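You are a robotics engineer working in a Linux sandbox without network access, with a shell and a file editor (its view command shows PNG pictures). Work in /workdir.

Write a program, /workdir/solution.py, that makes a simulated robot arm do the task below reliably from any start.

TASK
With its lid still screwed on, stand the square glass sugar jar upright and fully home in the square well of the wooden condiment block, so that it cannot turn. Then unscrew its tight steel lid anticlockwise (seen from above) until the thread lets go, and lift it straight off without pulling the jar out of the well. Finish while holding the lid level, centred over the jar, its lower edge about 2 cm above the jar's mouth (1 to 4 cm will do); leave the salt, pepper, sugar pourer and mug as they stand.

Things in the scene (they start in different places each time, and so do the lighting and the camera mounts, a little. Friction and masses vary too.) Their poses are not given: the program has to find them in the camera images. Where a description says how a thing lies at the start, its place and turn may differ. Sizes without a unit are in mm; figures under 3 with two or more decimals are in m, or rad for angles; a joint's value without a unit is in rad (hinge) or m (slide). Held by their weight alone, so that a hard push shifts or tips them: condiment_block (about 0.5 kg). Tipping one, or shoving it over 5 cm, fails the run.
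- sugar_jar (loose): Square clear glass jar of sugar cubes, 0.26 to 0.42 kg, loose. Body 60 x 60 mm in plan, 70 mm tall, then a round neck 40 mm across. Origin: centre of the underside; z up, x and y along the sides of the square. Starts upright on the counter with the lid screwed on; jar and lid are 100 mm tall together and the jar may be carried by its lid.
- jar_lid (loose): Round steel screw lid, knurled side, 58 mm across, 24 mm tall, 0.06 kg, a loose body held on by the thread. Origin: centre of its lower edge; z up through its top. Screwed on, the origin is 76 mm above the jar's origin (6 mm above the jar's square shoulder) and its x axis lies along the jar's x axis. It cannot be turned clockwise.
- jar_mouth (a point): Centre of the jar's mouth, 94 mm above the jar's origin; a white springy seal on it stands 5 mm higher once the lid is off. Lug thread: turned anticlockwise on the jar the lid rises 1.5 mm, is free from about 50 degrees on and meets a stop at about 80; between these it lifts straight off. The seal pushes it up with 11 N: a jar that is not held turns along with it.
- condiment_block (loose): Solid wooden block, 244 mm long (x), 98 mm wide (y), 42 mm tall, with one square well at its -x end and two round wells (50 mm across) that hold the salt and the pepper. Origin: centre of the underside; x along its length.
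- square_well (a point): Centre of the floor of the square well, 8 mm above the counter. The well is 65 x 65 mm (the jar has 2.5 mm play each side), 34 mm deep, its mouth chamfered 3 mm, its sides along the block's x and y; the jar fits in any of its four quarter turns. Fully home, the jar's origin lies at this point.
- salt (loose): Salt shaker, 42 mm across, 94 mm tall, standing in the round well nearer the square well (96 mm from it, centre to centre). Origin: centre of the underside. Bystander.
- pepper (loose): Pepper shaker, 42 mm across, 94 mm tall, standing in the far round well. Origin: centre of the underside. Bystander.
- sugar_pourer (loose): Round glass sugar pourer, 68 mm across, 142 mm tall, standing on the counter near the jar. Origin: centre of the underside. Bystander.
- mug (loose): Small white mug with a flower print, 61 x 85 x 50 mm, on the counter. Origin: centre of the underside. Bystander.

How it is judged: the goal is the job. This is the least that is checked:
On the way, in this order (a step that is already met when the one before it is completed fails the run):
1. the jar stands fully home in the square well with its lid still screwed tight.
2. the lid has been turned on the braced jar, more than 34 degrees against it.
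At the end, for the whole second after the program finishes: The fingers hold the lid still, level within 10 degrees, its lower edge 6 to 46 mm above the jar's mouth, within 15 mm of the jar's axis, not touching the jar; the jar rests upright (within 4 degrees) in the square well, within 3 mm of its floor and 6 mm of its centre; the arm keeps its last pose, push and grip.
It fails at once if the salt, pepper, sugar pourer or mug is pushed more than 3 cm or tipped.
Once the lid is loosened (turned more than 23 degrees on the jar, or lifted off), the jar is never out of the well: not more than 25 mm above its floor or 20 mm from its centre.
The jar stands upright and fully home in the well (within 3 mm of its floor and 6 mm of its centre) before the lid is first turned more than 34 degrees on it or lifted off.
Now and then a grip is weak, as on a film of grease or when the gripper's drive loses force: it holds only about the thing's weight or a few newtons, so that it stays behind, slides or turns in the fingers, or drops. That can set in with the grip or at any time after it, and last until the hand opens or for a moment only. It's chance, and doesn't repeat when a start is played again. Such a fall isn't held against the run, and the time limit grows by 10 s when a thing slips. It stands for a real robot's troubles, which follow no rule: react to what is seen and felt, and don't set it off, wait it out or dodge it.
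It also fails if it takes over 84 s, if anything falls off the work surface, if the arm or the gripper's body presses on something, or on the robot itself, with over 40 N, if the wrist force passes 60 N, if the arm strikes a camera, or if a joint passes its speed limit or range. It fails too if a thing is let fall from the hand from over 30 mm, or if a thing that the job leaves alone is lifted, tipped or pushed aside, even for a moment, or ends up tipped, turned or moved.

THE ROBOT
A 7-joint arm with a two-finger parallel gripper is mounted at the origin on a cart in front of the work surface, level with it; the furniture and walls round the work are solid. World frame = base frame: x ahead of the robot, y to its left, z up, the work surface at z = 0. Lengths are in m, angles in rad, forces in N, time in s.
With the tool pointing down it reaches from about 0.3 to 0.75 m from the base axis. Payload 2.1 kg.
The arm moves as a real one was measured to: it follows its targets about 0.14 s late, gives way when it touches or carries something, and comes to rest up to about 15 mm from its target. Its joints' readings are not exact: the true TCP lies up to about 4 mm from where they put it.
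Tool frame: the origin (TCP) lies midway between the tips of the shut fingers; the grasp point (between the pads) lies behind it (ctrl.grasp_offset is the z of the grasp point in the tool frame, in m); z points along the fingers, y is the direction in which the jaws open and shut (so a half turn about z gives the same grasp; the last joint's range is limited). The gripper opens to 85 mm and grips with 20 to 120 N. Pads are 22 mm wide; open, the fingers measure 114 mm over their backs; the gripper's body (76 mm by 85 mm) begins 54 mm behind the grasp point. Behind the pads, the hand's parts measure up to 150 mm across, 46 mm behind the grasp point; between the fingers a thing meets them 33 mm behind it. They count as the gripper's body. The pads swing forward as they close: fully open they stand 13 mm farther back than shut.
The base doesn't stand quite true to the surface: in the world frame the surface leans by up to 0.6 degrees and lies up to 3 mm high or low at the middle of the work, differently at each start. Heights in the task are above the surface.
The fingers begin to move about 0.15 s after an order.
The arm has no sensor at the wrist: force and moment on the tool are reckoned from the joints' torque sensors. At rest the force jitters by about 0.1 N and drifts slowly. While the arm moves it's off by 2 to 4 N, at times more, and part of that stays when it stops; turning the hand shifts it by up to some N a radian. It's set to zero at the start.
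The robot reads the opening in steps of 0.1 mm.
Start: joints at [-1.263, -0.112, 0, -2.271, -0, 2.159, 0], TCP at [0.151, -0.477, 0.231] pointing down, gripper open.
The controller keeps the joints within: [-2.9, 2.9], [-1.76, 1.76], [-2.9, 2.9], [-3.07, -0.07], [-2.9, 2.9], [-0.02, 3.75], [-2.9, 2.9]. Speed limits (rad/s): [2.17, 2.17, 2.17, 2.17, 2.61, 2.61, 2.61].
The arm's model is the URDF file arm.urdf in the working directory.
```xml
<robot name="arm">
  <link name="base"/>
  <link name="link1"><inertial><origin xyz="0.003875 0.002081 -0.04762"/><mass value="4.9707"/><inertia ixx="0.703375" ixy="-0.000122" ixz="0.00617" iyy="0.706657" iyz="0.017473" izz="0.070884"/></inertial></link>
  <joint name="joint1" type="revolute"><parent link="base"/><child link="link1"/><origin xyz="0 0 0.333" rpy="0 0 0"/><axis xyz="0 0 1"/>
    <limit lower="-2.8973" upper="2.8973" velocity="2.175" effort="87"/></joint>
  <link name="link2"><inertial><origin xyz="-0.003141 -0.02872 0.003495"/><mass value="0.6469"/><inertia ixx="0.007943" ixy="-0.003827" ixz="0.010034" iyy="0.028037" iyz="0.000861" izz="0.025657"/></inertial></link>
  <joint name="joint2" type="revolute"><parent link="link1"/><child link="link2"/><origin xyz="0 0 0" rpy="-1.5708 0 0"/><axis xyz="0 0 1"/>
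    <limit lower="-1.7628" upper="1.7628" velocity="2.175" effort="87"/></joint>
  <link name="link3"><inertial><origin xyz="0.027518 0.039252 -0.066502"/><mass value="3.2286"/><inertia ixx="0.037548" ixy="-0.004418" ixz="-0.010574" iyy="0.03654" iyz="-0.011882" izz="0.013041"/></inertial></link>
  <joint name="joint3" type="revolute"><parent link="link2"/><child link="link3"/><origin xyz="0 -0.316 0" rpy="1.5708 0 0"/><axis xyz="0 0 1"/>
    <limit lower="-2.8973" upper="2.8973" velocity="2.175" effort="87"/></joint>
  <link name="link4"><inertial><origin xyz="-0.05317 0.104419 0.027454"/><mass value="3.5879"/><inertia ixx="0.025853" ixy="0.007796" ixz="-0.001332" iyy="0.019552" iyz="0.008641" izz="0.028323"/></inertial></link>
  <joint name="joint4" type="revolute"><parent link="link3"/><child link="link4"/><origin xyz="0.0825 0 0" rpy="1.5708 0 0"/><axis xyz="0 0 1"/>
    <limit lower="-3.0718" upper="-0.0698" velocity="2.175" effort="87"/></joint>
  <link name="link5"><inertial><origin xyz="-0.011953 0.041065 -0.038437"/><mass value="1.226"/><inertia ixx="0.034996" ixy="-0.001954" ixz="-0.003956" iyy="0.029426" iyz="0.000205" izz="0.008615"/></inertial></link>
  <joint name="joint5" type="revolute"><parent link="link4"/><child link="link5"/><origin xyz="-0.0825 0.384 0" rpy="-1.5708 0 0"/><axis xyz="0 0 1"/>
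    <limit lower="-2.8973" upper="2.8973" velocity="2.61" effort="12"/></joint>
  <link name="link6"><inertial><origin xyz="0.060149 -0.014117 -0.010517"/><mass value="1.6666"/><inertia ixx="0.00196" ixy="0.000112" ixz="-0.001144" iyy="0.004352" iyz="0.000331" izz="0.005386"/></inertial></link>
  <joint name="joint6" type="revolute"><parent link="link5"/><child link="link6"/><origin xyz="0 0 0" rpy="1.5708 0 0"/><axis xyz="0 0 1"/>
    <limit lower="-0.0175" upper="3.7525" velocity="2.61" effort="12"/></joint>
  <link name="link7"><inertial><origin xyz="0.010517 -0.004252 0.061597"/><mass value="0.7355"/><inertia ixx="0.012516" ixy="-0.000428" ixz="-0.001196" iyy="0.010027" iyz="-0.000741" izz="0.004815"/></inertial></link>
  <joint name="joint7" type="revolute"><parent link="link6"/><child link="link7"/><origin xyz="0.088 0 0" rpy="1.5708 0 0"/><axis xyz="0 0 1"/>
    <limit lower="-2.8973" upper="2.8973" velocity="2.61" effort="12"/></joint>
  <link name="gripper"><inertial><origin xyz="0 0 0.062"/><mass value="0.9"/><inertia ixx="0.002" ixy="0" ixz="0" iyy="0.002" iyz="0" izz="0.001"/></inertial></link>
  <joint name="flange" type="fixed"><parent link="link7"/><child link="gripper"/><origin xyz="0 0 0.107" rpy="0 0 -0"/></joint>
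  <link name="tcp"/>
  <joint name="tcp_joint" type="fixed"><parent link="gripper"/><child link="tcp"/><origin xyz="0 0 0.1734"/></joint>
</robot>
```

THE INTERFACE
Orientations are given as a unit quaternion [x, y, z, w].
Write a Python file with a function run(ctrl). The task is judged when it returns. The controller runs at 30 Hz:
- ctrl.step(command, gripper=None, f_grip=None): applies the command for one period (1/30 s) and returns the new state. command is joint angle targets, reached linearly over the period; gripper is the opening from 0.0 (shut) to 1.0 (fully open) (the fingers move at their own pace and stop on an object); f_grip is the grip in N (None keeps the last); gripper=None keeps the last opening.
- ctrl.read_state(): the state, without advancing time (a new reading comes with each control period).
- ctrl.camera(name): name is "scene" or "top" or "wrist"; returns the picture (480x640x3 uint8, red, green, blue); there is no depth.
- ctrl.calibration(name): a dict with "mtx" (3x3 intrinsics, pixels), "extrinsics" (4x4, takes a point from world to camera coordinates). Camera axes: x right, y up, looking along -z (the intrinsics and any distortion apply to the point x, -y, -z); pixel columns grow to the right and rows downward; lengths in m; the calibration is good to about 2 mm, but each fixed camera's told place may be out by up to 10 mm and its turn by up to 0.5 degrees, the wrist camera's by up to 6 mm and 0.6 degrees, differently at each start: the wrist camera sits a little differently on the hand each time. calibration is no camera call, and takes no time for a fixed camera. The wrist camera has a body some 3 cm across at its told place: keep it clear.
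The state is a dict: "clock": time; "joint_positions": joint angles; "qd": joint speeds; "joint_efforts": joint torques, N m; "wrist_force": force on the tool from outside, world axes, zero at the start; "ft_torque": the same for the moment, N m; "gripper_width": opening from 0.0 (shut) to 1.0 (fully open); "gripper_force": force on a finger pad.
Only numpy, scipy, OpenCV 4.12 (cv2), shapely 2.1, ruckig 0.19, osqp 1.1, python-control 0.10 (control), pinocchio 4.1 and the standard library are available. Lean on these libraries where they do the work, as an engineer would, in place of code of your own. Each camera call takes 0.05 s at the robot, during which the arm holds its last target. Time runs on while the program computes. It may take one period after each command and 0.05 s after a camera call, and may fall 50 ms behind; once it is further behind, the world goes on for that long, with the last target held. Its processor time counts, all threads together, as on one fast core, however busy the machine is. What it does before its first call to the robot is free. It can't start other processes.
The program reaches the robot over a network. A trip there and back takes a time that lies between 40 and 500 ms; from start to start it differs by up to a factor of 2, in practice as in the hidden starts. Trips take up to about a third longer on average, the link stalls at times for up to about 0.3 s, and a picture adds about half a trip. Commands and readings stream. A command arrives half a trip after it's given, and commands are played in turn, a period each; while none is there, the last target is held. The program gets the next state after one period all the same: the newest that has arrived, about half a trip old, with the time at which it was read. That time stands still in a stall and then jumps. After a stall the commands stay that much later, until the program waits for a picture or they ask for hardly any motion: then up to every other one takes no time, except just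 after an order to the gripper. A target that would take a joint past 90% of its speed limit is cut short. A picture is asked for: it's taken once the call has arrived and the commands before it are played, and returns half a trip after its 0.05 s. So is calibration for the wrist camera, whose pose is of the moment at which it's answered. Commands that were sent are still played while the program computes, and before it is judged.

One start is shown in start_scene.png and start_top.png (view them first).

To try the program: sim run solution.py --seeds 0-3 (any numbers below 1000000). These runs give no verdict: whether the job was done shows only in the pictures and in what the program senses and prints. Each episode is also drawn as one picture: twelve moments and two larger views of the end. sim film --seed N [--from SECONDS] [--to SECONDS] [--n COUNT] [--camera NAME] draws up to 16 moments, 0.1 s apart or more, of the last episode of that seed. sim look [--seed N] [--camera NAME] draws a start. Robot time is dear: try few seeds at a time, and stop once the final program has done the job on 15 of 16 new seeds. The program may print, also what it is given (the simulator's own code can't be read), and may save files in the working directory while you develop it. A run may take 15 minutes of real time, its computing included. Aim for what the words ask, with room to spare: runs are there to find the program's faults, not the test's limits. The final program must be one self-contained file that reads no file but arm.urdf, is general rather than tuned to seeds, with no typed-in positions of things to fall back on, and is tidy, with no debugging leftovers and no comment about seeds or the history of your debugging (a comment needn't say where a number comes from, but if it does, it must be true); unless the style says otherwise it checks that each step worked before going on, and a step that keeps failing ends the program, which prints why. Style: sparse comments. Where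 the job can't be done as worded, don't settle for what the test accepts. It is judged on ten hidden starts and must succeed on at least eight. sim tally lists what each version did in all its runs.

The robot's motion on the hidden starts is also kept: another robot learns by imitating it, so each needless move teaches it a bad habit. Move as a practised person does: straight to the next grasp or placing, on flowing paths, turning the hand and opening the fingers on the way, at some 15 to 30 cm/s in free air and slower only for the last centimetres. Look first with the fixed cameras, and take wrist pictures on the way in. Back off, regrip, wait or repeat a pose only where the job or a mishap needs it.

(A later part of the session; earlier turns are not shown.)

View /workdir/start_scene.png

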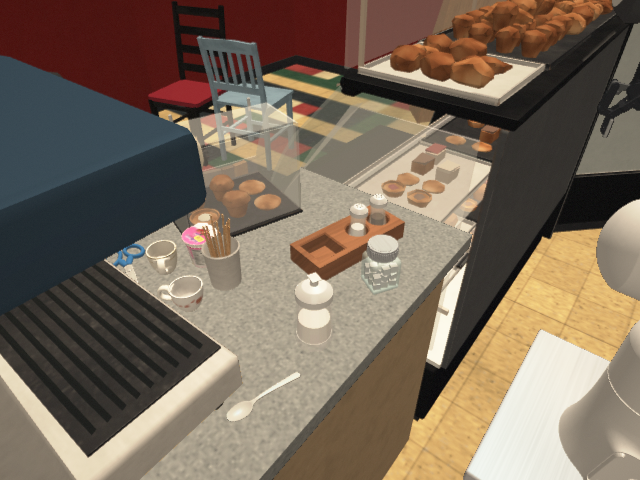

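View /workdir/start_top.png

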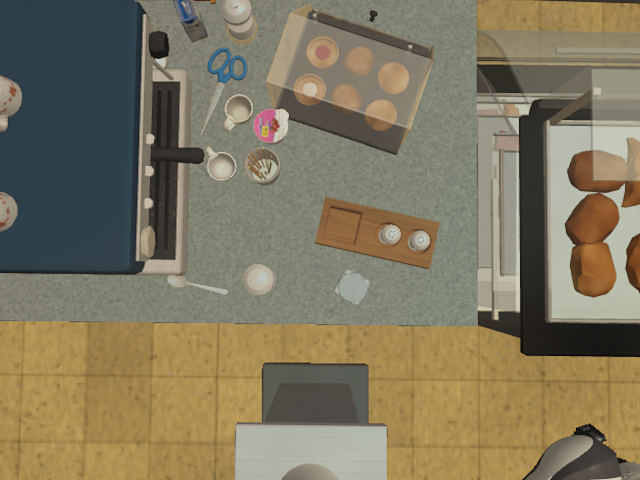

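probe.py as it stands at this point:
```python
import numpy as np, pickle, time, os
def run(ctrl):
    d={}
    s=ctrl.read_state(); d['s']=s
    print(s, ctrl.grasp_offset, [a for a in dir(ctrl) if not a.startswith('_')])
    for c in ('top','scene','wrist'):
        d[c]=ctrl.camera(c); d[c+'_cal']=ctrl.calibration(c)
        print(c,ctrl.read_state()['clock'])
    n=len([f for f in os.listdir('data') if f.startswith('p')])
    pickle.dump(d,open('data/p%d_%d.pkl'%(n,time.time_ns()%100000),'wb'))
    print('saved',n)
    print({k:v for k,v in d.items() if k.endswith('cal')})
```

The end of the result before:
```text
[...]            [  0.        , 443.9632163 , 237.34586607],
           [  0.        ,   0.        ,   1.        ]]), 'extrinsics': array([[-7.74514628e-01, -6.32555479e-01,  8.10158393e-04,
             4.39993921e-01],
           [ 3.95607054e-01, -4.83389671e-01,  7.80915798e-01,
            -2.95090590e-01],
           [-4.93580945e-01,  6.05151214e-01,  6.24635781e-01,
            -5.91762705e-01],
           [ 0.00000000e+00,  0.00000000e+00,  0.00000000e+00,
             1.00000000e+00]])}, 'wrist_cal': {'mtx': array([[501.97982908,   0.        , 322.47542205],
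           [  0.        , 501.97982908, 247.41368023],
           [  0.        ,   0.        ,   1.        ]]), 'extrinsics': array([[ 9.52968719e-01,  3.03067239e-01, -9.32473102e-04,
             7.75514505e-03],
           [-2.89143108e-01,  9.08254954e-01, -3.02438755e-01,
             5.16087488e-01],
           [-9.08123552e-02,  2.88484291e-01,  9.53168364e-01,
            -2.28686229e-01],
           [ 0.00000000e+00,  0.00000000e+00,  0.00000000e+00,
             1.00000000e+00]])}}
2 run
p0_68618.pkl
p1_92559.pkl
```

```bash
cd /workdir; cat > probe.py <<'E'
import numpy as np, pickle, time, os
def run(ctrl):
    d={}
    for c in ('top','scene','wrist'):
        d[c]=ctrl.camera(c); d[c+'_cal']=ctrl.calibration(c)
    d['s']=ctrl.read_state()
    n='data/q%d.pkl'%(time.time_ns()%100000000)
    pickle.dump(d,open(n,'wb'))
    print('saved',n,d['s']['clock'])
E
mv data/p1_* data/s0.pkl; mv data/p0_* data/s1.pkl
sim run probe.py --seeds 2-11 > o.txt; python3 - <<'E'
import re,os
t=open('o.txt').read()
for s,n,c in re.findall(r'seed (\d+):.*?saved (\S+) (\S+)',t,re.S):
    os.rename(n,f'data/s{s}.pkl'); print(s,c)
import pickle,cv2,numpy as np
D=[pickle.load(open(f'data/s{i}.pkl','rb')) for i in range(12)]
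for c,sl in (('top',np.s_[90:350,150:500]),('scene',np.s_[140:400,150:500])):
    ims=[cv2.resize(d[c][sl],None,fx=1.4,fy=1.4,interpolation=cv2.INTER_CUBIC) for d in D]
    cv2.imwrite(f'pics/all_{c}.png',np.vstack([np.hstack(ims[i:i+4]) for i in (0,4,8)])[...,::-1])
E
```

View /workdir/pics/all_top.png

View /workdir/pics/all_scene.png

```text
2 2.175
3 2.2667
4 1.5
5 1.8
6 1.825
7 1.7417
8 1.95
9 1.6333
10 2.1667
11 1.525
```

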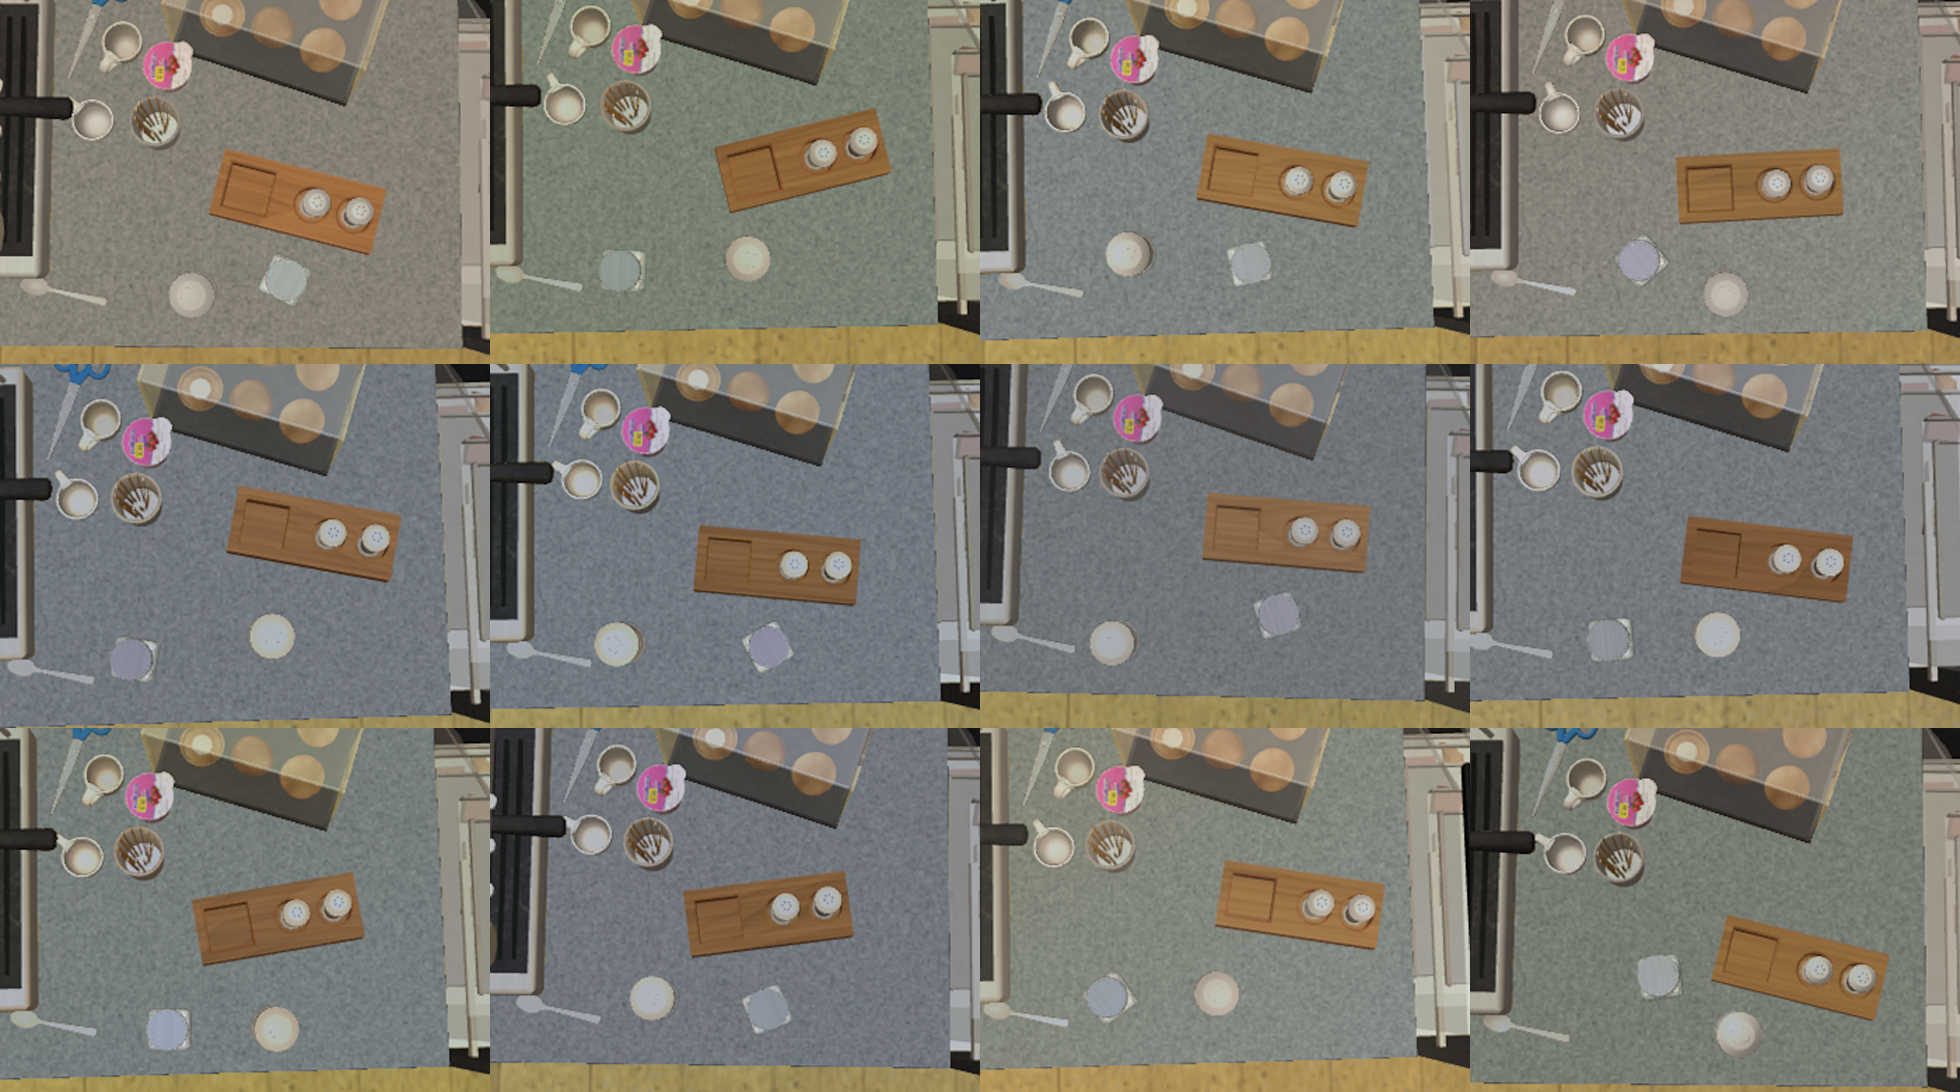

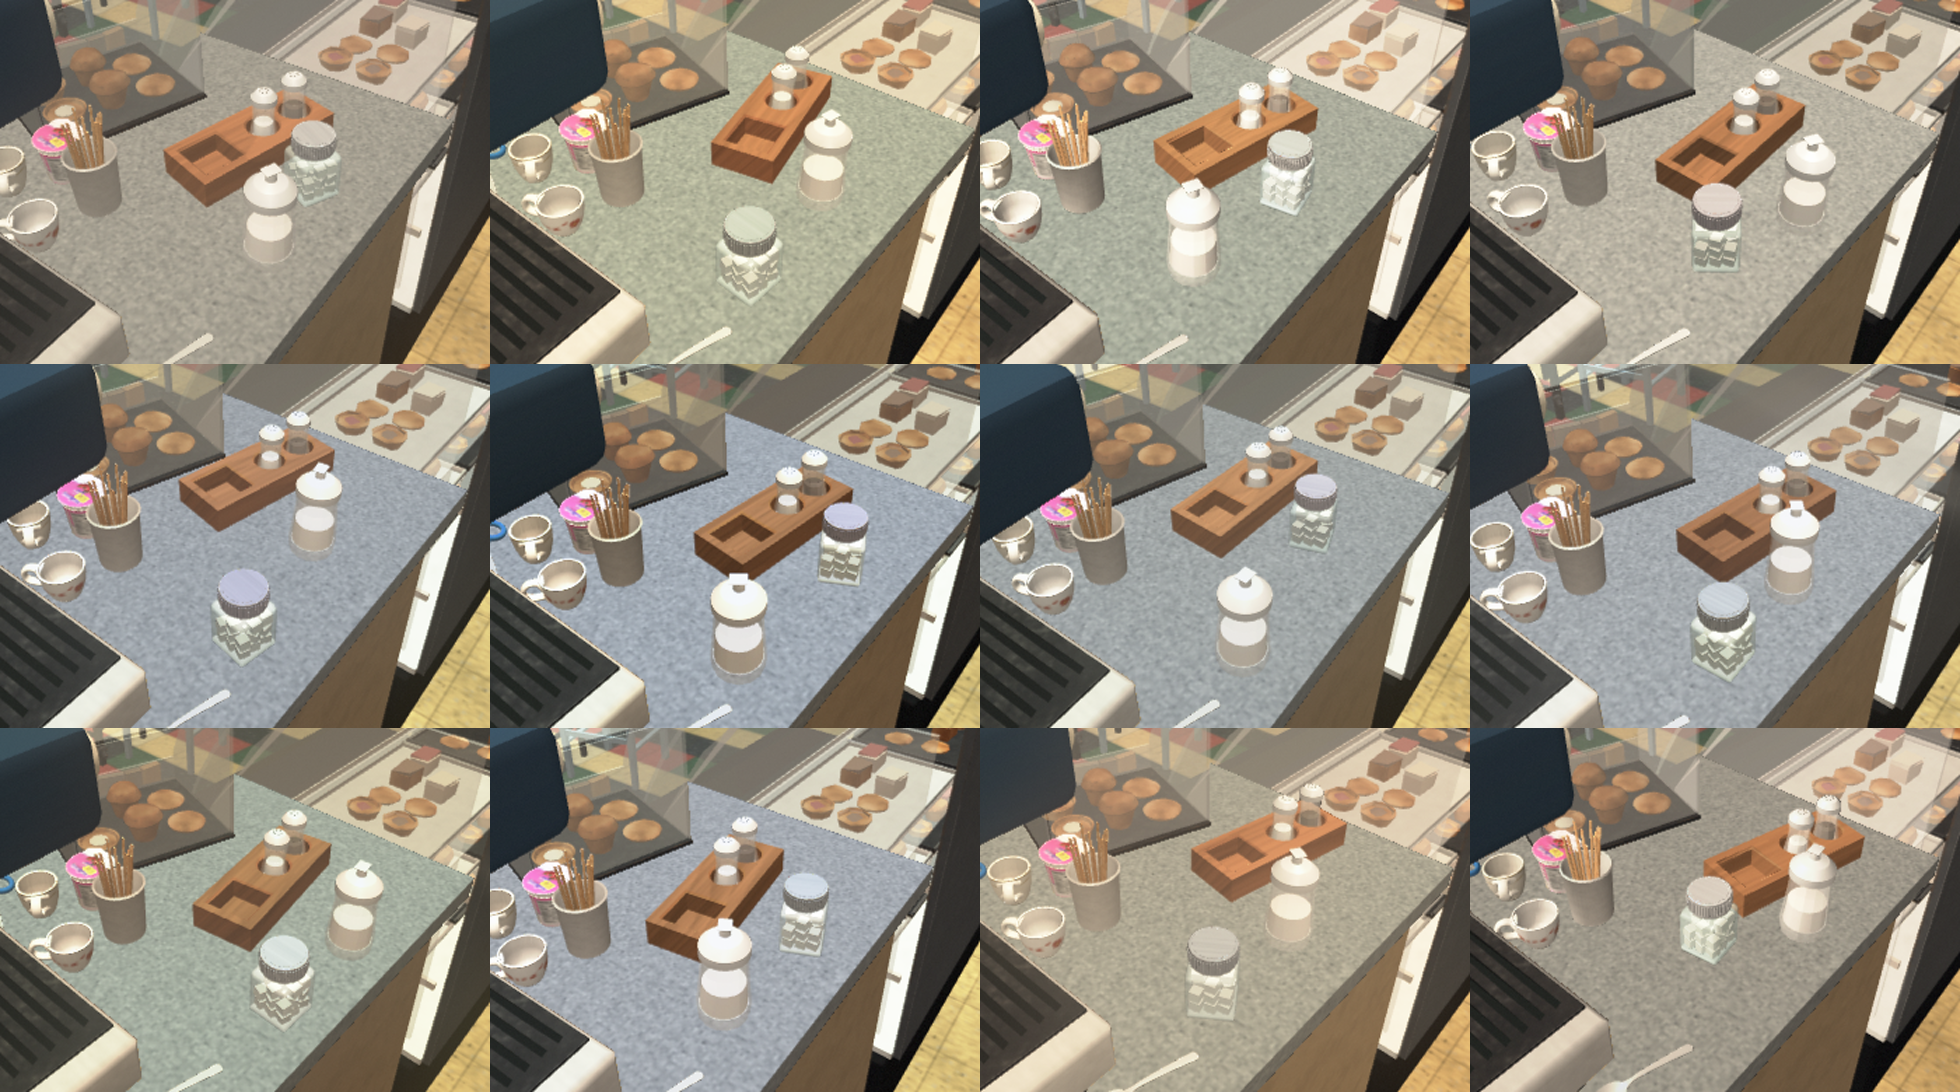

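```bash
cd /workdir; cat > geo.py <<'E'
import pickle,cv2,numpy as np, pinocchio as pin
np.set_printoptions(precision=4,suppress=True)
m=pin.buildModelFromUrdf('arm.urdf'); dd=m.createData(); fid=m.getFrameId('tcp')
def fk(q):
    pin.framesForwardKinematics(m,dd,np.array(q)); return dd.oMf[fid].homogeneous.copy()
D=[pickle.load(open(f'data/s{i}.pkl','rb')) for i in range(12)]
F=np.diag([1,-1,-1,1.])
def ray(cal,uv):
    T=np.linalg.inv(F@cal['extrinsics']); return T[:3,3],T[:3,:3]@np.linalg.solve(cal['mtx'],[*uv,1])
def onz(cal,uv,z):
    o,r=ray(cal,uv); return o+r*(z-o[2])/r[2]
def rect(img,cal,z,x0,x1,y0,y1,res):
    P=cal['mtx']@(F@cal['extrinsics'])[:3]
    A=np.array([[0,-res,x1],[-res,0,y1],[0,0,z],[0,0,1]])
    return cv2.warpPerspective(img,P@A,(int((y1-y0)/res),int((x1-x0)/res)),flags=cv2.INTER_CUBIC|cv2.WARP_INVERSE_MAP)
if __name__=='__main__':
    d=D[0]; T=fk(d['s']['joint_positions']); print(T)
    print(np.linalg.inv(T)@np.linalg.inv(F@d['wrist_cal']['extrinsics']))
    for c in('top','scene'): print([ray(x[c+'_cal'],(0,0))[0] for x in D[:4]])
    cv2.imwrite('pics/a.png',cv2.resize(np.hstack([d['top'],d['scene']]),None,fx=1.5,fy=1.5,interpolation=cv2.INTER_CUBIC)[...,::-1])
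    cv2.imwrite('pics/b.png',np.vstack([np.hstack([x['wrist'] for x in D[i:i+3]]) for i in(0,3)])[...,::-1])
E
python3 geo.py
```

View /workdir/pics/a.png

View /workdir/pics/b.png

```text
[[ 0.303  -0.953   0.0001  0.1515]
 [-0.953  -0.303  -0.0003 -0.4765]
 [ 0.0003 -0.     -1.      0.2315]
 [ 0.      0.      0.      1.    ]]
[[-0.0001  0.9533  0.3022 -0.0772]
 [-1.     -0.0004  0.0009  0.0074]
 [ 0.0009 -0.3022  0.9533 -0.1426]
 [ 0.      0.      0.      1.    ]]
[array([ 0.468 , -0.0226,  1.3984]), array([ 0.474 , -0.0233,  1.3886]), array([ 0.4498, -0.0433,  1.4205]), array([ 0.4531, -0.0377,  1.4121])]
[array([0.1427, 0.4706, 0.6036]), array([0.1654, 0.4938, 0.5997]), array([0.1356, 0.4726, 0.6048]), array([0.1415, 0.4877, 0.6022])]
```

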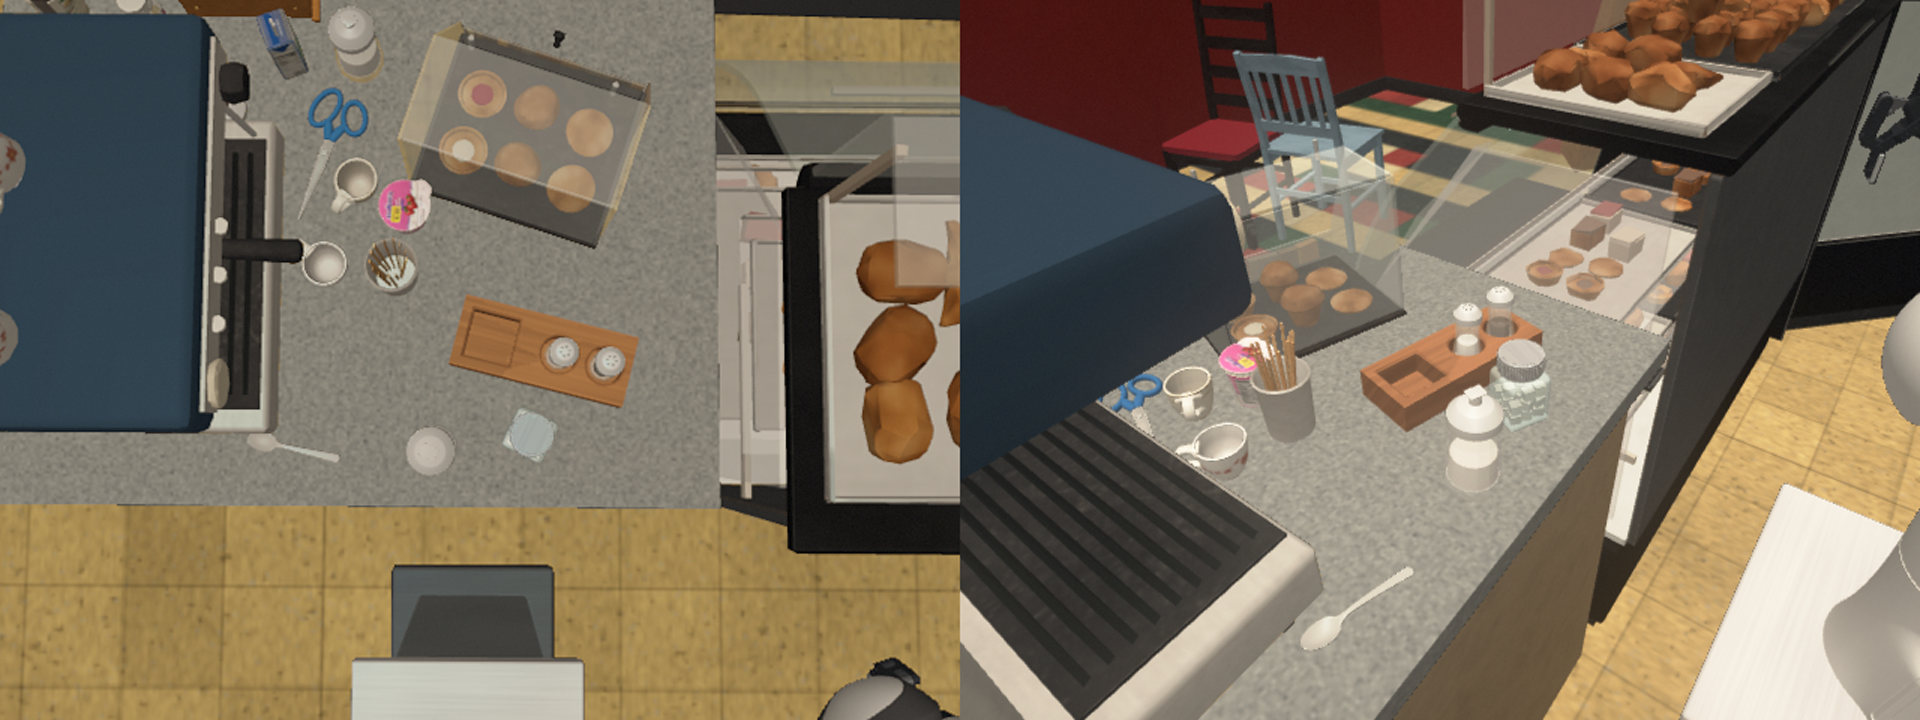

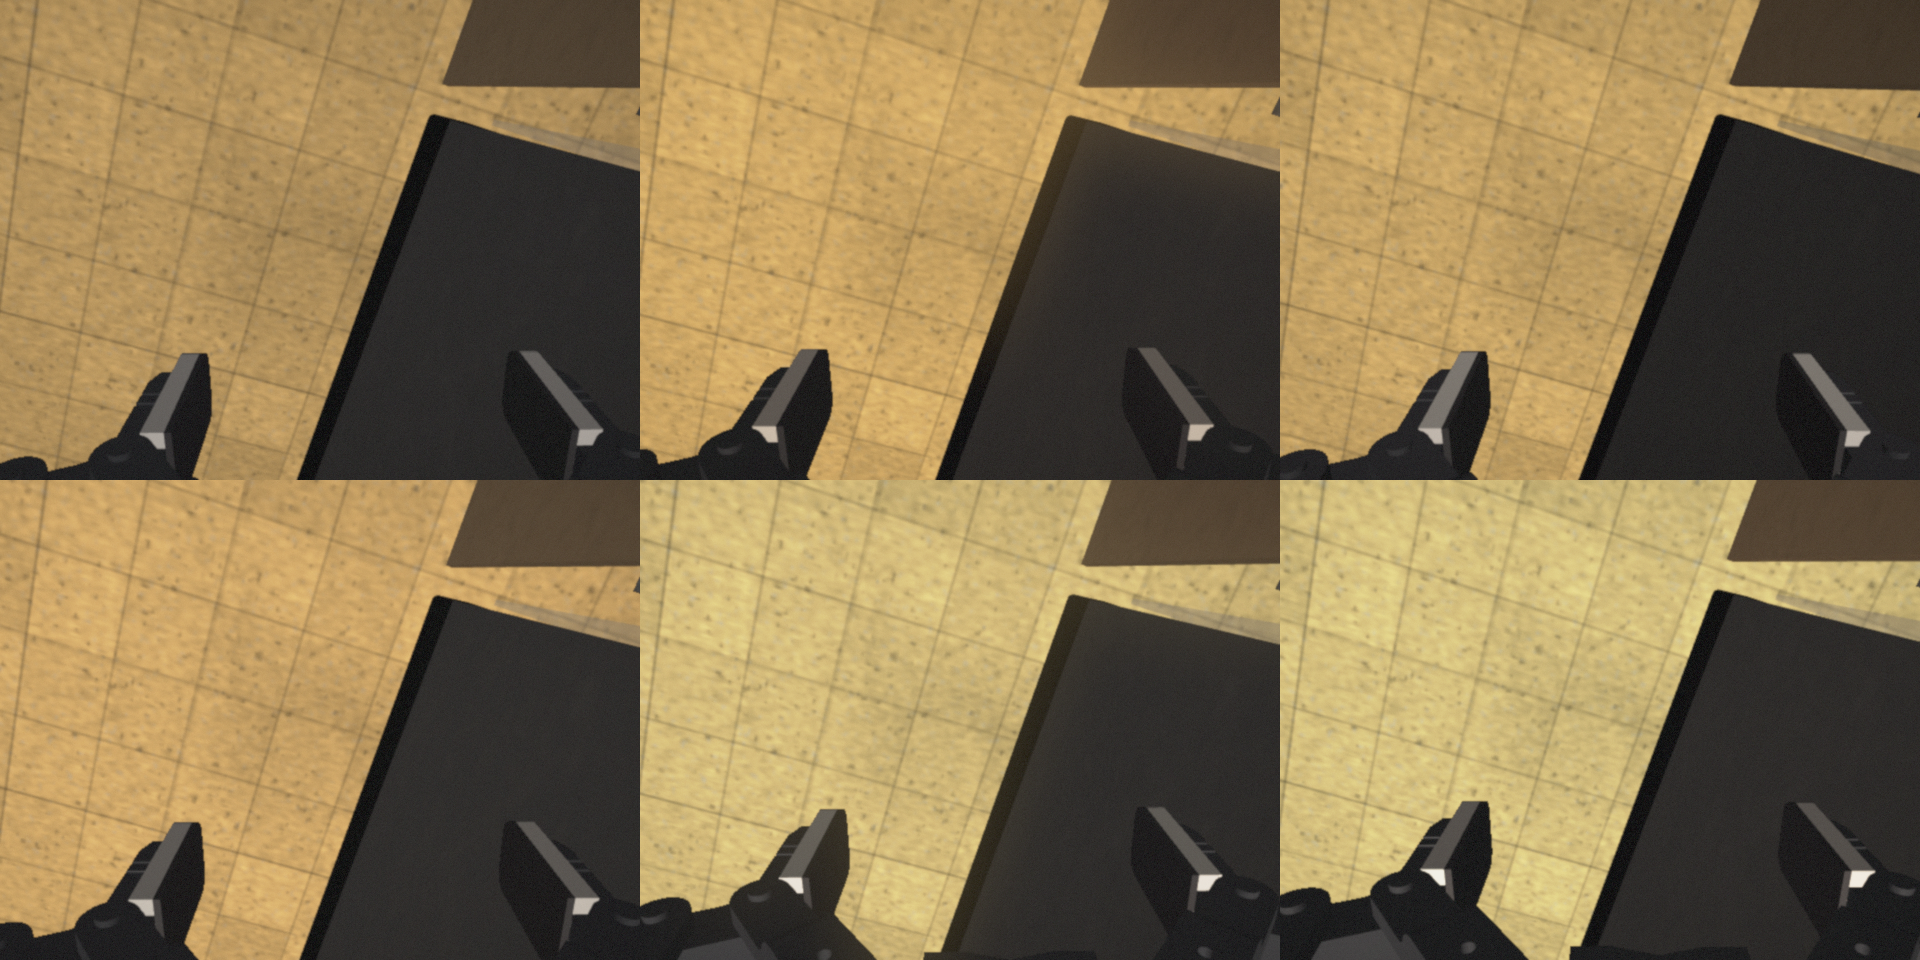

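```bash
cd /workdir; cat > t.py <<'E'
from geo import *
d=D[0]
def tri(a,b):
    o1,r1=ray(d['top_cal'],np.array(a)/1.5); o2,r2=ray(d['scene_cal'],(np.array(b)-[960,0])/1.5)
    t=np.linalg.lstsq(np.c_[r1,-r2],o2-o1,rcond=None)[0]; return o1+r1*t[0],o2+r2*t[1]
print('case',tri((790,551),(1740,158)),tri((783,190),(1457,104)))
print('counter',tri((720,507),(1668,342)))
print('cup',tri((392,267),(1281,375)),onz(d['top_cal'],(392/1.5,267/1.5),.1))
print('box',tri((597,246),(1404,312)),tri((615,208),(1400,185)))
print('machine',tri((205,430),(1210,185)),onz(d['top_cal'],(300/1.5,250/1.5),.2))
print('jar',tri((531,434),(1521,354)))
J=[(286,279),(620,270),(1250,262),(1640,260),(132,660),(768,646),(1277,614),(1609,639),(167,1029),(767,1009),(1108,997),(1658,976)]
ims=[];out=[]
for i,(u,v) in enumerate(J):
    d=D[i];u=(u%490)/1.4+150;v=(v%364)/1.4+90
    p=onz(d['top_cal'],(u,v),.1); out.append(p); print(p)
    a=rect(d['top'],d['top_cal'],.1,p[0]-.06,p[0]+.0601,p[1]-.06,p[1]+.0601,.0004)
    s=d['scene_cal']['mtx']@(F@d['scene_cal']['extrinsics'])[:3]@[p[0],p[1],.06,1]; s=s[:2]/s[2]
    b=cv2.resize(cv2.getRectSubPix(d['scene'],(90,90),tuple(s)),(300,300),interpolation=cv2.INTER_CUBIC)
    ims.append(np.hstack([a,b]))
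np.save('data/jars.npy',out)
cv2.imwrite('pics/a.png',np.vstack([np.hstack(ims[i:i+3]) for i in (0,3,6,9)])[...,::-1])
E
python3 t.py
```

View /workdir/pics/a.png

```text
case (array([ 0.3361, -0.3622,  0.2751]), array([ 0.3218, -0.3664,  0.2781])) (array([ 0.7471, -0.3655,  0.2707]), array([ 0.7447, -0.3671,  0.2707]))
counter (array([ 0.3636, -0.3521, -0.0122]), array([ 0.3543, -0.3556, -0.0107]))
cup (array([0.6888, 0.1029, 0.086 ]), array([0.6825, 0.0962, 0.0843])) [0.6864 0.1016 0.1   ]
box (array([ 0.7337, -0.1813, -0.0025]), array([ 0.7264, -0.1871, -0.0032])) (array([ 0.7393, -0.1791,  0.2134]), array([ 0.7207, -0.1939,  0.2111]))
machine (array([0.4706, 0.2487, 0.4389]), array([0.4766, 0.2564, 0.4411])) [0.6907 0.2047 0.2   ]
jar (array([ 0.4662, -0.0815,  0.097 ]), array([ 0.4546, -0.0882,  0.0973]))
[ 0.4663 -0.0819  0.1   ]
[0.4461 0.1249 0.1   ]
[ 0.4726 -0.0698  0.1   ]
[0.4709 0.066  0.1   ]
[0.4506 0.1186 0.1   ]
[ 0.447  -0.0847  0.1   ]
[ 0.4836 -0.1235  0.1   ]
[0.4471 0.0862 0.1   ]
[0.4287 0.0624 0.1   ]
[ 0.454  -0.0664  0.1   ]
[0.464  0.1131 0.1   ]
[0.5026 0.0439 0.1   ]
```

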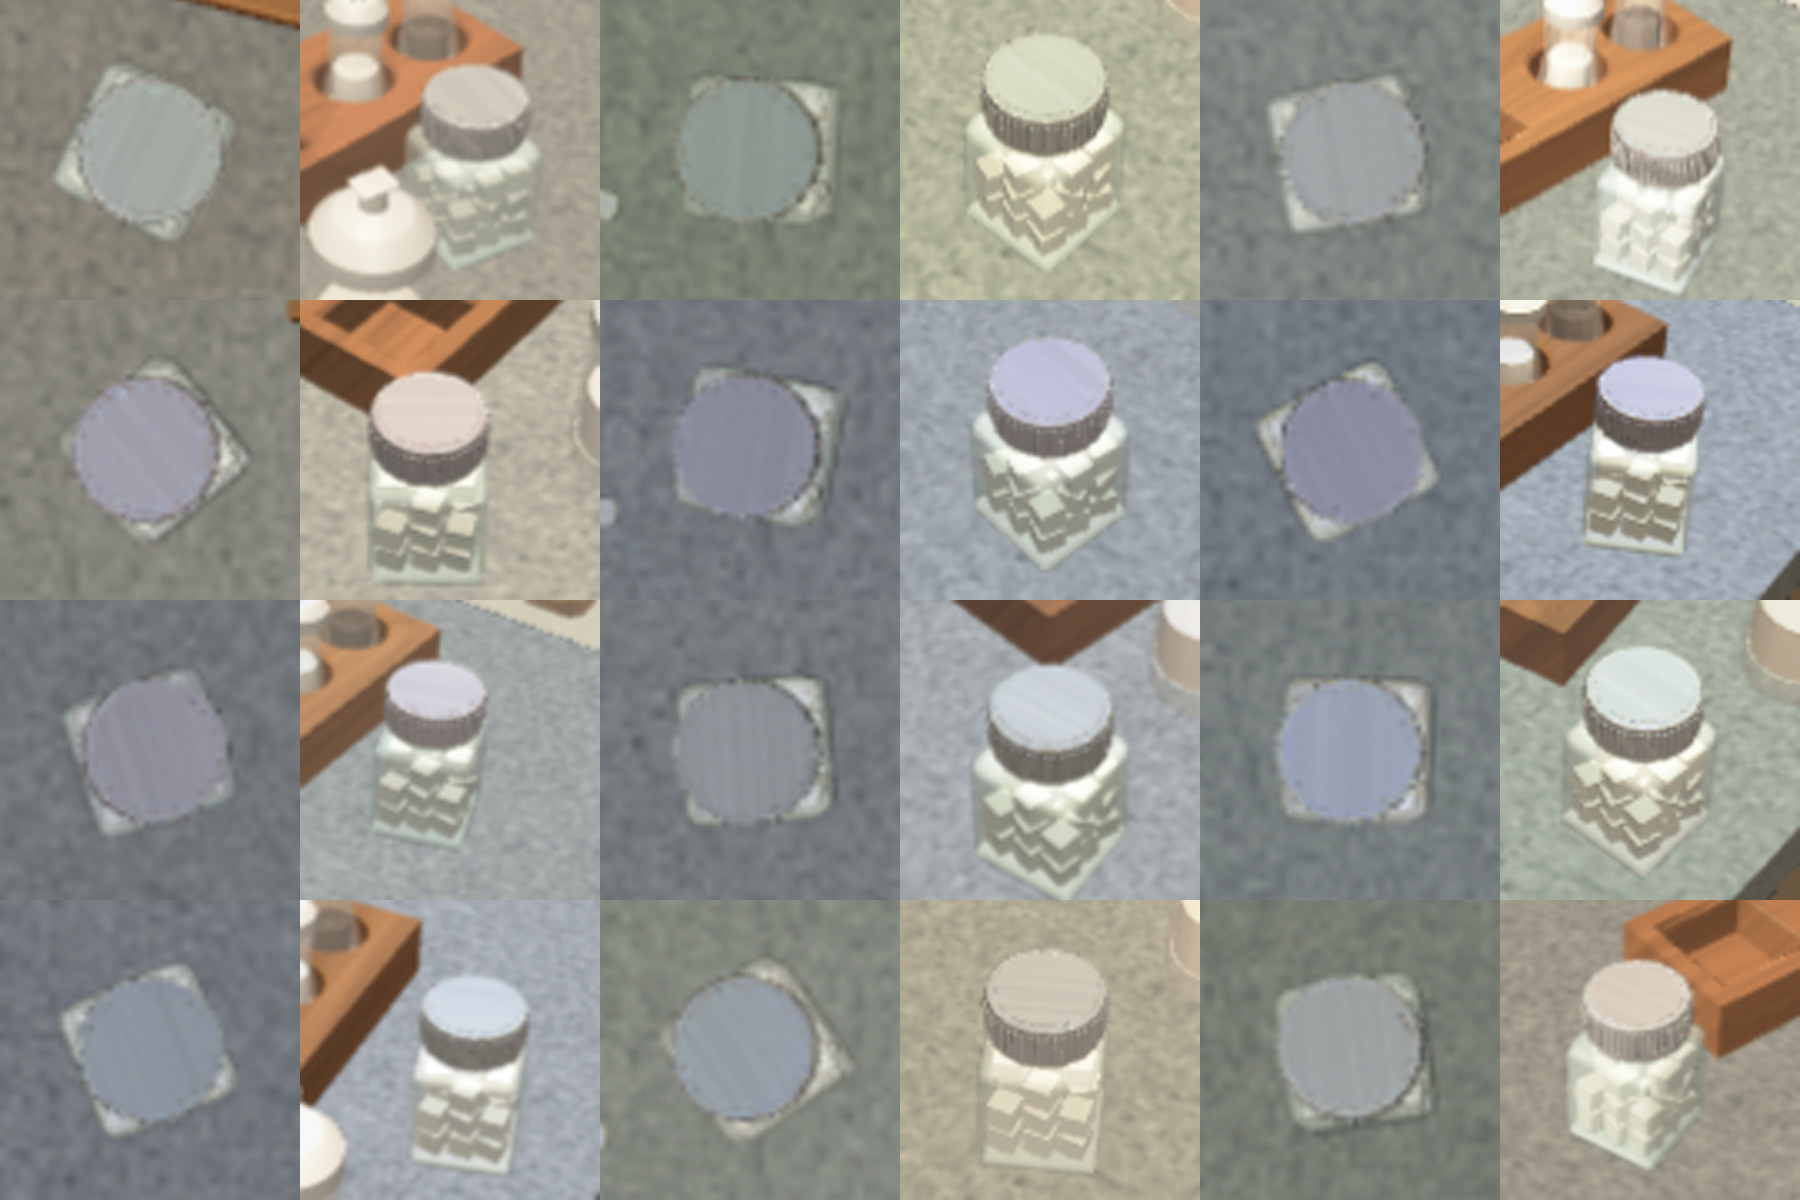

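```bash
cd /workdir; cat > vis.py <<'E'
import cv2
import numpy as np
from scipy.optimize import least_squares

LID_R, LID_LOW, LID_TOP = 0.029, 0.076, 0.100
JAR_HALF, SHOULDER = 0.030, 0.070
BLOCK_HALF, BLOCK_TOP = (0.122, 0.049), 0.042
WORK = (0.30, 0.78, -0.34, 0.26)


class Failure(Exception):
    pass


def rz(a):
    c, s = np.cos(a), np.sin(a)
    return np.array([[c, -s, 0], [s, c, 0], [0, 0, 1.0]])


def wrap(a, period=2 * np.pi):
    return (a + period / 2) % period - period / 2


def ring(radius, z, angles):
    return np.c_[radius * np.cos(angles), radius * np.sin(angles), np.full(len(angles), z)]


class View:
    """A picture with its camera; pose takes camera points (x right, y down, z ahead) to the world."""

    def __init__(self, image, mtx, pose):
        self.image, self.mtx, self.pose = image.astype(np.float32), mtx, pose
        self.eye = pose[:3, 3]
        self.matrix = mtx @ np.linalg.inv(pose)[:3]

    def project(self, points):
        h = points @ self.matrix[:, :3].T + self.matrix[:, 3]
        return h[..., :2] / h[..., 2:]

    def pixels(self, uv):
        flat = uv.reshape(-1, uv.shape[-2], 2).astype(np.float32)
        out = cv2.remap(self.image, flat, None, cv2.INTER_LINEAR, borderMode=cv2.BORDER_REPLICATE)
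        return out.reshape(*uv.shape[:-1], 3)

    def colours(self, points):
        return self.pixels(self.project(points))

    def plan(self, z, box, res):
        """The plane at height z as a picture: columns along x, rows along y."""
        to_world = np.array([[res, 0, box[0]], [0, res, box[2]], [0, 0, z], [0, 0, 1]])
        size = round((box[1] - box[0]) / res), round((box[3] - box[2]) / res)
        return cv2.warpPerspective(self.image, self.matrix @ to_world, size,
                                   flags=cv2.INTER_LINEAR | cv2.WARP_INVERSE_MAP,
                                   borderMode=cv2.BORDER_REPLICATE)


def camera_pose(calibration):
    return np.linalg.inv(np.diag([1, -1, -1, 1.0]) @ calibration["extrinsics"])


def woodiness(rgb):
    return (rgb[..., 0] - rgb[..., 2]) / (rgb[..., 0] + rgb[..., 2] + 10)


def find_block(top):
    res = 0.002
    wood = woodiness(top.plan(BLOCK_TOP, WORK, res))
    mask = (wood > np.median(wood) + 0.17).astype(np.uint8)
    mask = cv2.morphologyEx(mask, cv2.MORPH_OPEN, np.ones((2, 2), np.uint8), anchor=(0, 0))
    best = None
    for contour in cv2.findContours(mask, cv2.RETR_EXTERNAL, cv2.CHAIN_APPROX_NONE)[0]:
        centre, size, angle = cv2.minAreaRect(contour)
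        misfit = np.abs(np.sort(size)[::-1] * res - 2 * np.array(BLOCK_HALF)).sum()
        if best is None or misfit < best[0]:
            best = misfit, centre, np.radians(angle) + (size[0] < size[1]) * np.pi / 2
    if best is None or best[0] > 0.03:
        raise Failure("the condiment block is not in the top picture")
    centre = np.r_[np.array(best[1]) * res + (WORK[0], WORK[2]), BLOCK_TOP]
    yaw = best[2]
    axis = np.linspace(0.02, 0.11, 30)[:, None] * rz(yaw)[:, 0]
    if woodiness(top.colours(centre + axis)).mean() > woodiness(top.colours(centre - axis)).mean():
        yaw += np.pi
    return np.array([*centre[:2], wrap(yaw)])


def circle_peaks(view, z, radius, box, res, count):
    """Centres of the best circles, scored by how well the edges run round them."""
    plan = cv2.GaussianBlur(view.plan(z, box, res), (0, 0), 0.7)
    gx, gy = cv2.Sobel(plan, -1, 1, 0, scale=1 / 8), cv2.Sobel(plan, -1, 0, 1, scale=1 / 8)
    a, b, energy = (gx * gx - gy * gy).sum(2), (2 * gx * gy).sum(2), (gx * gx + gy * gy).sum(2)
    energy += 2 * np.median(energy) + 1e-3
    n = int(radius / res) + 3
    y, x = np.mgrid[-n:n + 1, -n:n + 1]
    weight = np.exp(-0.5 * ((np.hypot(x, y) - radius / res) / 0.8) ** 2)
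    weight /= weight.sum()
    twice = 2 * np.arctan2(y, x)
    score = (cv2.filter2D(a / energy, -1, weight * np.cos(twice))
             + cv2.filter2D(b / energy, -1, weight * np.sin(twice)))
    rows, cols = np.nonzero(score == cv2.dilate(score, np.ones((11, 11), np.uint8)))
    order = np.argsort(-score[rows, cols])[:count]
    return [(np.array([box[0] + cols[i] * res, box[2] + rows[i] * res]), score[rows[i], cols[i]]) for i in order]


def knurl_contrast(view, xy, reach):
    """How much darker the lid's side is than its top and the sugar below, at the best place within reach."""
    steps = np.linspace(-reach, reach, 13)
    centres = np.array([[xy[0] + dx, xy[1] + dy, 0] for dx in steps for dy in steps])[:, None]
    facing = np.arctan2(*(view.eye[1::-1] - xy[::-1])) + np.linspace(-1.0, 1.0, 15)

    def grey(radius, z):
        return np.log(view.colours(centres + ring(radius, z, facing)).mean(2) + 5)

    side = np.maximum(grey(LID_R, 0.093), grey(LID_R, 0.082))
    top, below = grey(LID_R - 0.006, LID_TOP), grey(LID_R, 0.066)
    plain = np.c_[top, grey(0.012, LID_TOP), grey(-0.012, LID_TOP), grey(0.006 - LID_R, LID_TOP)].std(1)
    return (np.minimum((top - side).mean(1), (below - side).mean(1)) - 2 * plain).max()
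E
cat > t.py <<'E'
from geo import *; from vis import *; import time
J=np.load('data/jars.npy')
for i,d in enumerate(D):
    t=time.time()
    top,sc=[View(d[c],d[c+'_cal']['mtx'],camera_pose(d[c+'_cal'])) for c in('top','scene')]
    b=find_block(top)
    c=circle_peaks(top,.1,.0285,WORK,.002,12)
    k=[knurl_contrast(sc,p,.018) for p,s in c]
    print(i,b,round(time.time()-t,3),' '.join(('*' if np.linalg.norm(p-J[i,:2])<.01 else '')+'%.2f/%.2f'%(s,kk) for (p,s),kk in zip(c,k)))
    print('    ',[(p,round(float(s),2)) for p,s in circle_peaks(top,.1,.034,WORK,.002,4)])
E
python3 t.py
```

```text
0 [ 0.5784 -0.1032 -1.8215] 0.055 0.77/-0.06 0.69/-0.22 0.59/-0.34 *0.59/0.36 0.55/-0.15 0.52/-0.19 0.44/-0.41 0.33/0.13 0.32/-0.04 0.30/-0.08 0.29/0.00 0.28/-0.46
     [(array([0.688, 0.104]), 0.66), (array([0.77 , 0.086]), 0.48), (array([0.446, 0.048]), 0.47), (array([ 0.57 , -0.182]), 0.45)]
1 [ 0.5986 -0.1388 -1.345 ] 0.045 0.83/-0.06 0.76/-0.18 *0.54/0.49 0.54/-0.36 0.53/-0.22 0.49/-0.15 0.47/-0.48 0.45/-0.01 0.44/-0.19 0.37/0.00 0.37/-0.53 0.36/-0.17
     [(array([0.676, 0.116]), 0.76), (array([0.756, 0.098]), 0.63), (array([ 0.46 , -0.054]), 0.51), (array([ 0.63 , -0.208]), 0.46)]
2 [ 0.5928 -0.1244 -1.7798] 0.043 0.78/-0.07 0.76/-0.17 0.58/-0.24 0.56/-0.33 0.50/-0.30 *0.50/0.25 0.48/-0.38 0.42/-0.26 0.30/-0.20 0.30/-0.12 0.29/-0.32 0.29/-0.06
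     [(array([0.69 , 0.106]), 0.76), (array([0.49 , 0.102]), 0.63), (array([0.772, 0.088]), 0.49), (array([ 0.56, -0.2 ]), 0.42)]
3 [ 0.5783 -0.1089 -1.5286] 0.039 0.78/-0.03 0.70/-0.22 *0.58/0.57 0.55/-0.40 0.54/-0.23 0.53/-0.21 0.51/-0.15 0.46/-0.56 0.38/-0.03 0.32/0.10 0.31/0.11 0.27/-0.06
     [(array([0.762, 0.08 ]), 0.61), (array([0.682, 0.096]), 0.6), (array([ 0.592, -0.186]), 0.45), (array([ 0.566, -0.188]), 0.42)]
4 [ 0.6225 -0.1465 -1.7866] 0.039 0.85/-0.06 0.75/-0.25 0.54/-0.25 0.54/-0.23 *0.53/0.47 0.51/-0.19 0.46/-0.52 0.42/-0.20 0.41/-0.55 0.39/-0.01 0.36/-0.02 0.35/0.01
     [(array([0.676, 0.106]), 0.77), (array([0.756, 0.092]), 0.62), (array([ 0.478, -0.074]), 0.59), (array([ 0.616, -0.224]), 0.39)]
5 [ 0.5655 -0.1047 -1.6857] 0.039 0.85/-0.14 0.75/-0.38 0.53/-0.51 0.52/-0.28 0.52/-0.32 *0.49/0.70 0.47/-0.27 0.43/-0.32 0.41/-0.33 0.40/-0.17 0.37/-0.06 0.33/-0.27
     [(array([0.682, 0.102]), 0.76), (array([0.456, 0.126]), 0.67), (array([0.762, 0.086]), 0.61), (array([0.684, 0.17 ]), 0.42)]
6 [ 0.6052 -0.139  -1.6276] 0.042 0.83/-0.08 0.75/-0.24 0.54/-0.35 *0.52/0.48 0.50/-0.26 0.48/-0.06 0.48/-0.20 0.46/-0.62 0.42/-0.22 0.42/-0.18 0.40/-0.30 0.37/-0.09
     [(array([0.68 , 0.102]), 0.74), (array([0.436, 0.108]), 0.62), (array([0.762, 0.086]), 0.61), (array([ 0.588, -0.162]), 0.39)]
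7 [ 0.5584 -0.1401 -1.7024] 0.042 0.86/0.05 0.77/-0.28 0.55/-0.35 0.54/-0.40 0.53/-0.50 0.53/-0.27 *0.48/0.54 0.46/-0.30 0.42/-0.16 0.39/-0.04 0.35/-0.17 0.35/-0.21
     [(array([0.68 , 0.102]), 0.8), (array([ 0.452, -0.062]), 0.61), (array([0.762, 0.086]), 0.61), (array([ 0.532, -0.216]), 0.45)]
8 [ 0.5851 -0.1038 -1.4289] 0.047 0.81/0.02 0.75/-0.25 *0.67/0.50 0.56/-0.15 0.54/-0.30 0.50/-0.46 0.47/-0.46 0.45/-0.34 0.43/-0.27 0.38/-0.21 0.38/-0.21 0.36/-0.01
     [(array([0.682, 0.098]), 0.73), (array([ 0.426, -0.09 ]), 0.64), (array([0.762, 0.082]), 0.59), (array([ 0.608, -0.172]), 0.44)]
9 [ 0.5945 -0.0703 -1.4348] 0.039 0.84/-0.06 0.75/-0.35 0.57/-0.22 0.53/-0.36 *0.50/0.54 0.50/-0.34 0.49/-0.18 0.47/-0.24 0.46/-0.51 0.39/-0.23 0.30/-0.23 0.27/-0.42
     [(array([0.692, 0.106]), 0.79), (array([0.468, 0.098]), 0.62), (array([0.772, 0.09 ]), 0.5), (array([0.71 , 0.192]), 0.44)]
10 [ 0.5913 -0.1717 -1.7506] 0.045 0.77/-0.00 0.73/-0.20 *0.62/0.37 0.56/-0.37 0.52/-0.37 0.47/-0.44 0.45/-0.15 0.43/-0.15 0.42/-0.19 0.41/-0.30 0.38/-0.06 0.34/-0.10
     [(array([0.682, 0.106]), 0.63), (array([0.762, 0.09 ]), 0.6), (array([ 0.464, -0.04 ]), 0.5), (array([ 0.588, -0.248]), 0.46)]
11 [ 0.519  -0.1608 -1.8036] 0.044 0.82/0.03 0.69/-0.29 *0.63/0.27 0.54/-0.41 0.52/-0.20 0.49/-0.16 0.47/-0.42 0.46/-0.35 0.43/-0.28 0.37/-0.09 0.33/-0.11 0.29/-0.04
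     [(array([0.668, 0.102]), 0.75), (array([0.748, 0.086]), 0.59), (array([ 0.424, -0.068]), 0.46), (array([ 0.486, -0.232]), 0.44)]
```

```bash
cd /workdir; cat >> vis.py <<'E'


def find_jar(top, scene):
    peaks = circle_peaks(top, LID_TOP, LID_R - 0.0005, WORK, 0.002, 14)
    scores = [0.5 * s + knurl_contrast(scene, xy, 0.018) for xy, s in peaks]
    return peaks[int(np.argmax(scores))][0]
E
cat > ex_body.py <<'E'
import pinocchio as pin, pickle, time
m=pin.buildModelFromUrdf('arm.urdf'); dd=m.createData(); fid=m.getFrameId('tcp')
def fk(q):
    pin.framesForwardKinematics(m,dd,np.array(q)); return dd.oMf[fid].homogeneous.copy()
def ik(p,q):
    R=rz(p[3])@np.diag([1,-1,-1.]); q=q.copy()
    for _ in range(4):
        T=fk(q); e=np.r_[p[:3]-T[:3,3],pin.log3(R@T[:3,:3].T)]
        J=pin.computeFrameJacobian(m,dd,q,fid,pin.LOCAL_WORLD_ALIGNED)
        q+=np.linalg.solve(np.vstack([J,np.eye(7)[2]]),np.r_[e,-q[2]])
    return q
def run(ctrl):
    top,sc=[View(ctrl.camera(c),ctrl.calibration(c)['mtx'],camera_pose(ctrl.calibration(c))) for c in('top','scene')]
    b=find_block(top); j=find_jar(top,sc); print(b,j)
    s=ctrl.read_state(); q=np.array(s['joint_positions']); T=fk(q)
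    p=np.r_[T[:3,3],np.arctan2(T[1,0],T[0,0])]
    log=[];pics=[]
    def go(pts,dur,hold=0,g=None):
        nonlocal p,q
        n=int(dur*30)
        for i in list(range(1,n+1))+[n]*hold:
            u=i/n; u=u**3*(10-15*u+6*u*u); P=np.array([p]+pts,float)
            while len(P)>1: P=P[:-1]*(1-u)+P[1:]*u
            q=ik(P[0],q); log.append((P[0],q.copy(),ctrl.step(q,g)))
        p=np.array(pts[-1],float)
    def pic():
        a=ctrl.read_state(); im=ctrl.camera('wrist'); pics.append((im,a,ctrl.read_state()))
    go([[.25,-.2,.3,-.6],[j[0]-.03,j[1],.3,0],[j[0],j[1],.21,0]],3,30); pic()
    go([[j[0],j[1],.15,0]],1,30); pic()
    go([[j[0]+.003,j[1],.15,0]],.3,25)
    go([[j[0]+.003,j[1]+.003,.15,0]],.3,25)
    w=b[:2]-.073*rz(b[2])[:2,0]
    go([[*j,.22,0],[*w,.22,0],[*w,.15,-.5]],2,30); pic()
    go([[*w,.15,.6]],1.5,30,0.68); pic()
    pickle.dump((log,pics,b,j),open('data/ex%d.pkl'%int(j[0]*1000),'wb'))
E
cat vis.py ex_body.py > ex.py; sim run ex.py --seeds 0; ls data pics
```

```text
seed 0: ran (18.06 s)
  peaks (forces smoothed over 0.04 s; joint_speed as a share of its limit): {'wrist_N': 1.39, 'joint_speed': 0.51}
  printed:
    [ 0.57835422 -0.10318826 -1.82150551] [ 0.466 -0.082]
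seed 0 drawn, picture: /workdir/pics/film_13_0.png
1 run
data:
ex465.pkl
jars.npy
s0.pkl
s1.pkl
s10.pkl
s11.pkl
s2.pkl
s3.pkl
s4.pkl
s5.pkl
s6.pkl
s7.pkl
s8.pkl
s9.pkl

pics:
a.png
all_scene.png
all_top.png
b.png
film_13_0.png
look_1.png
look_2.png
```

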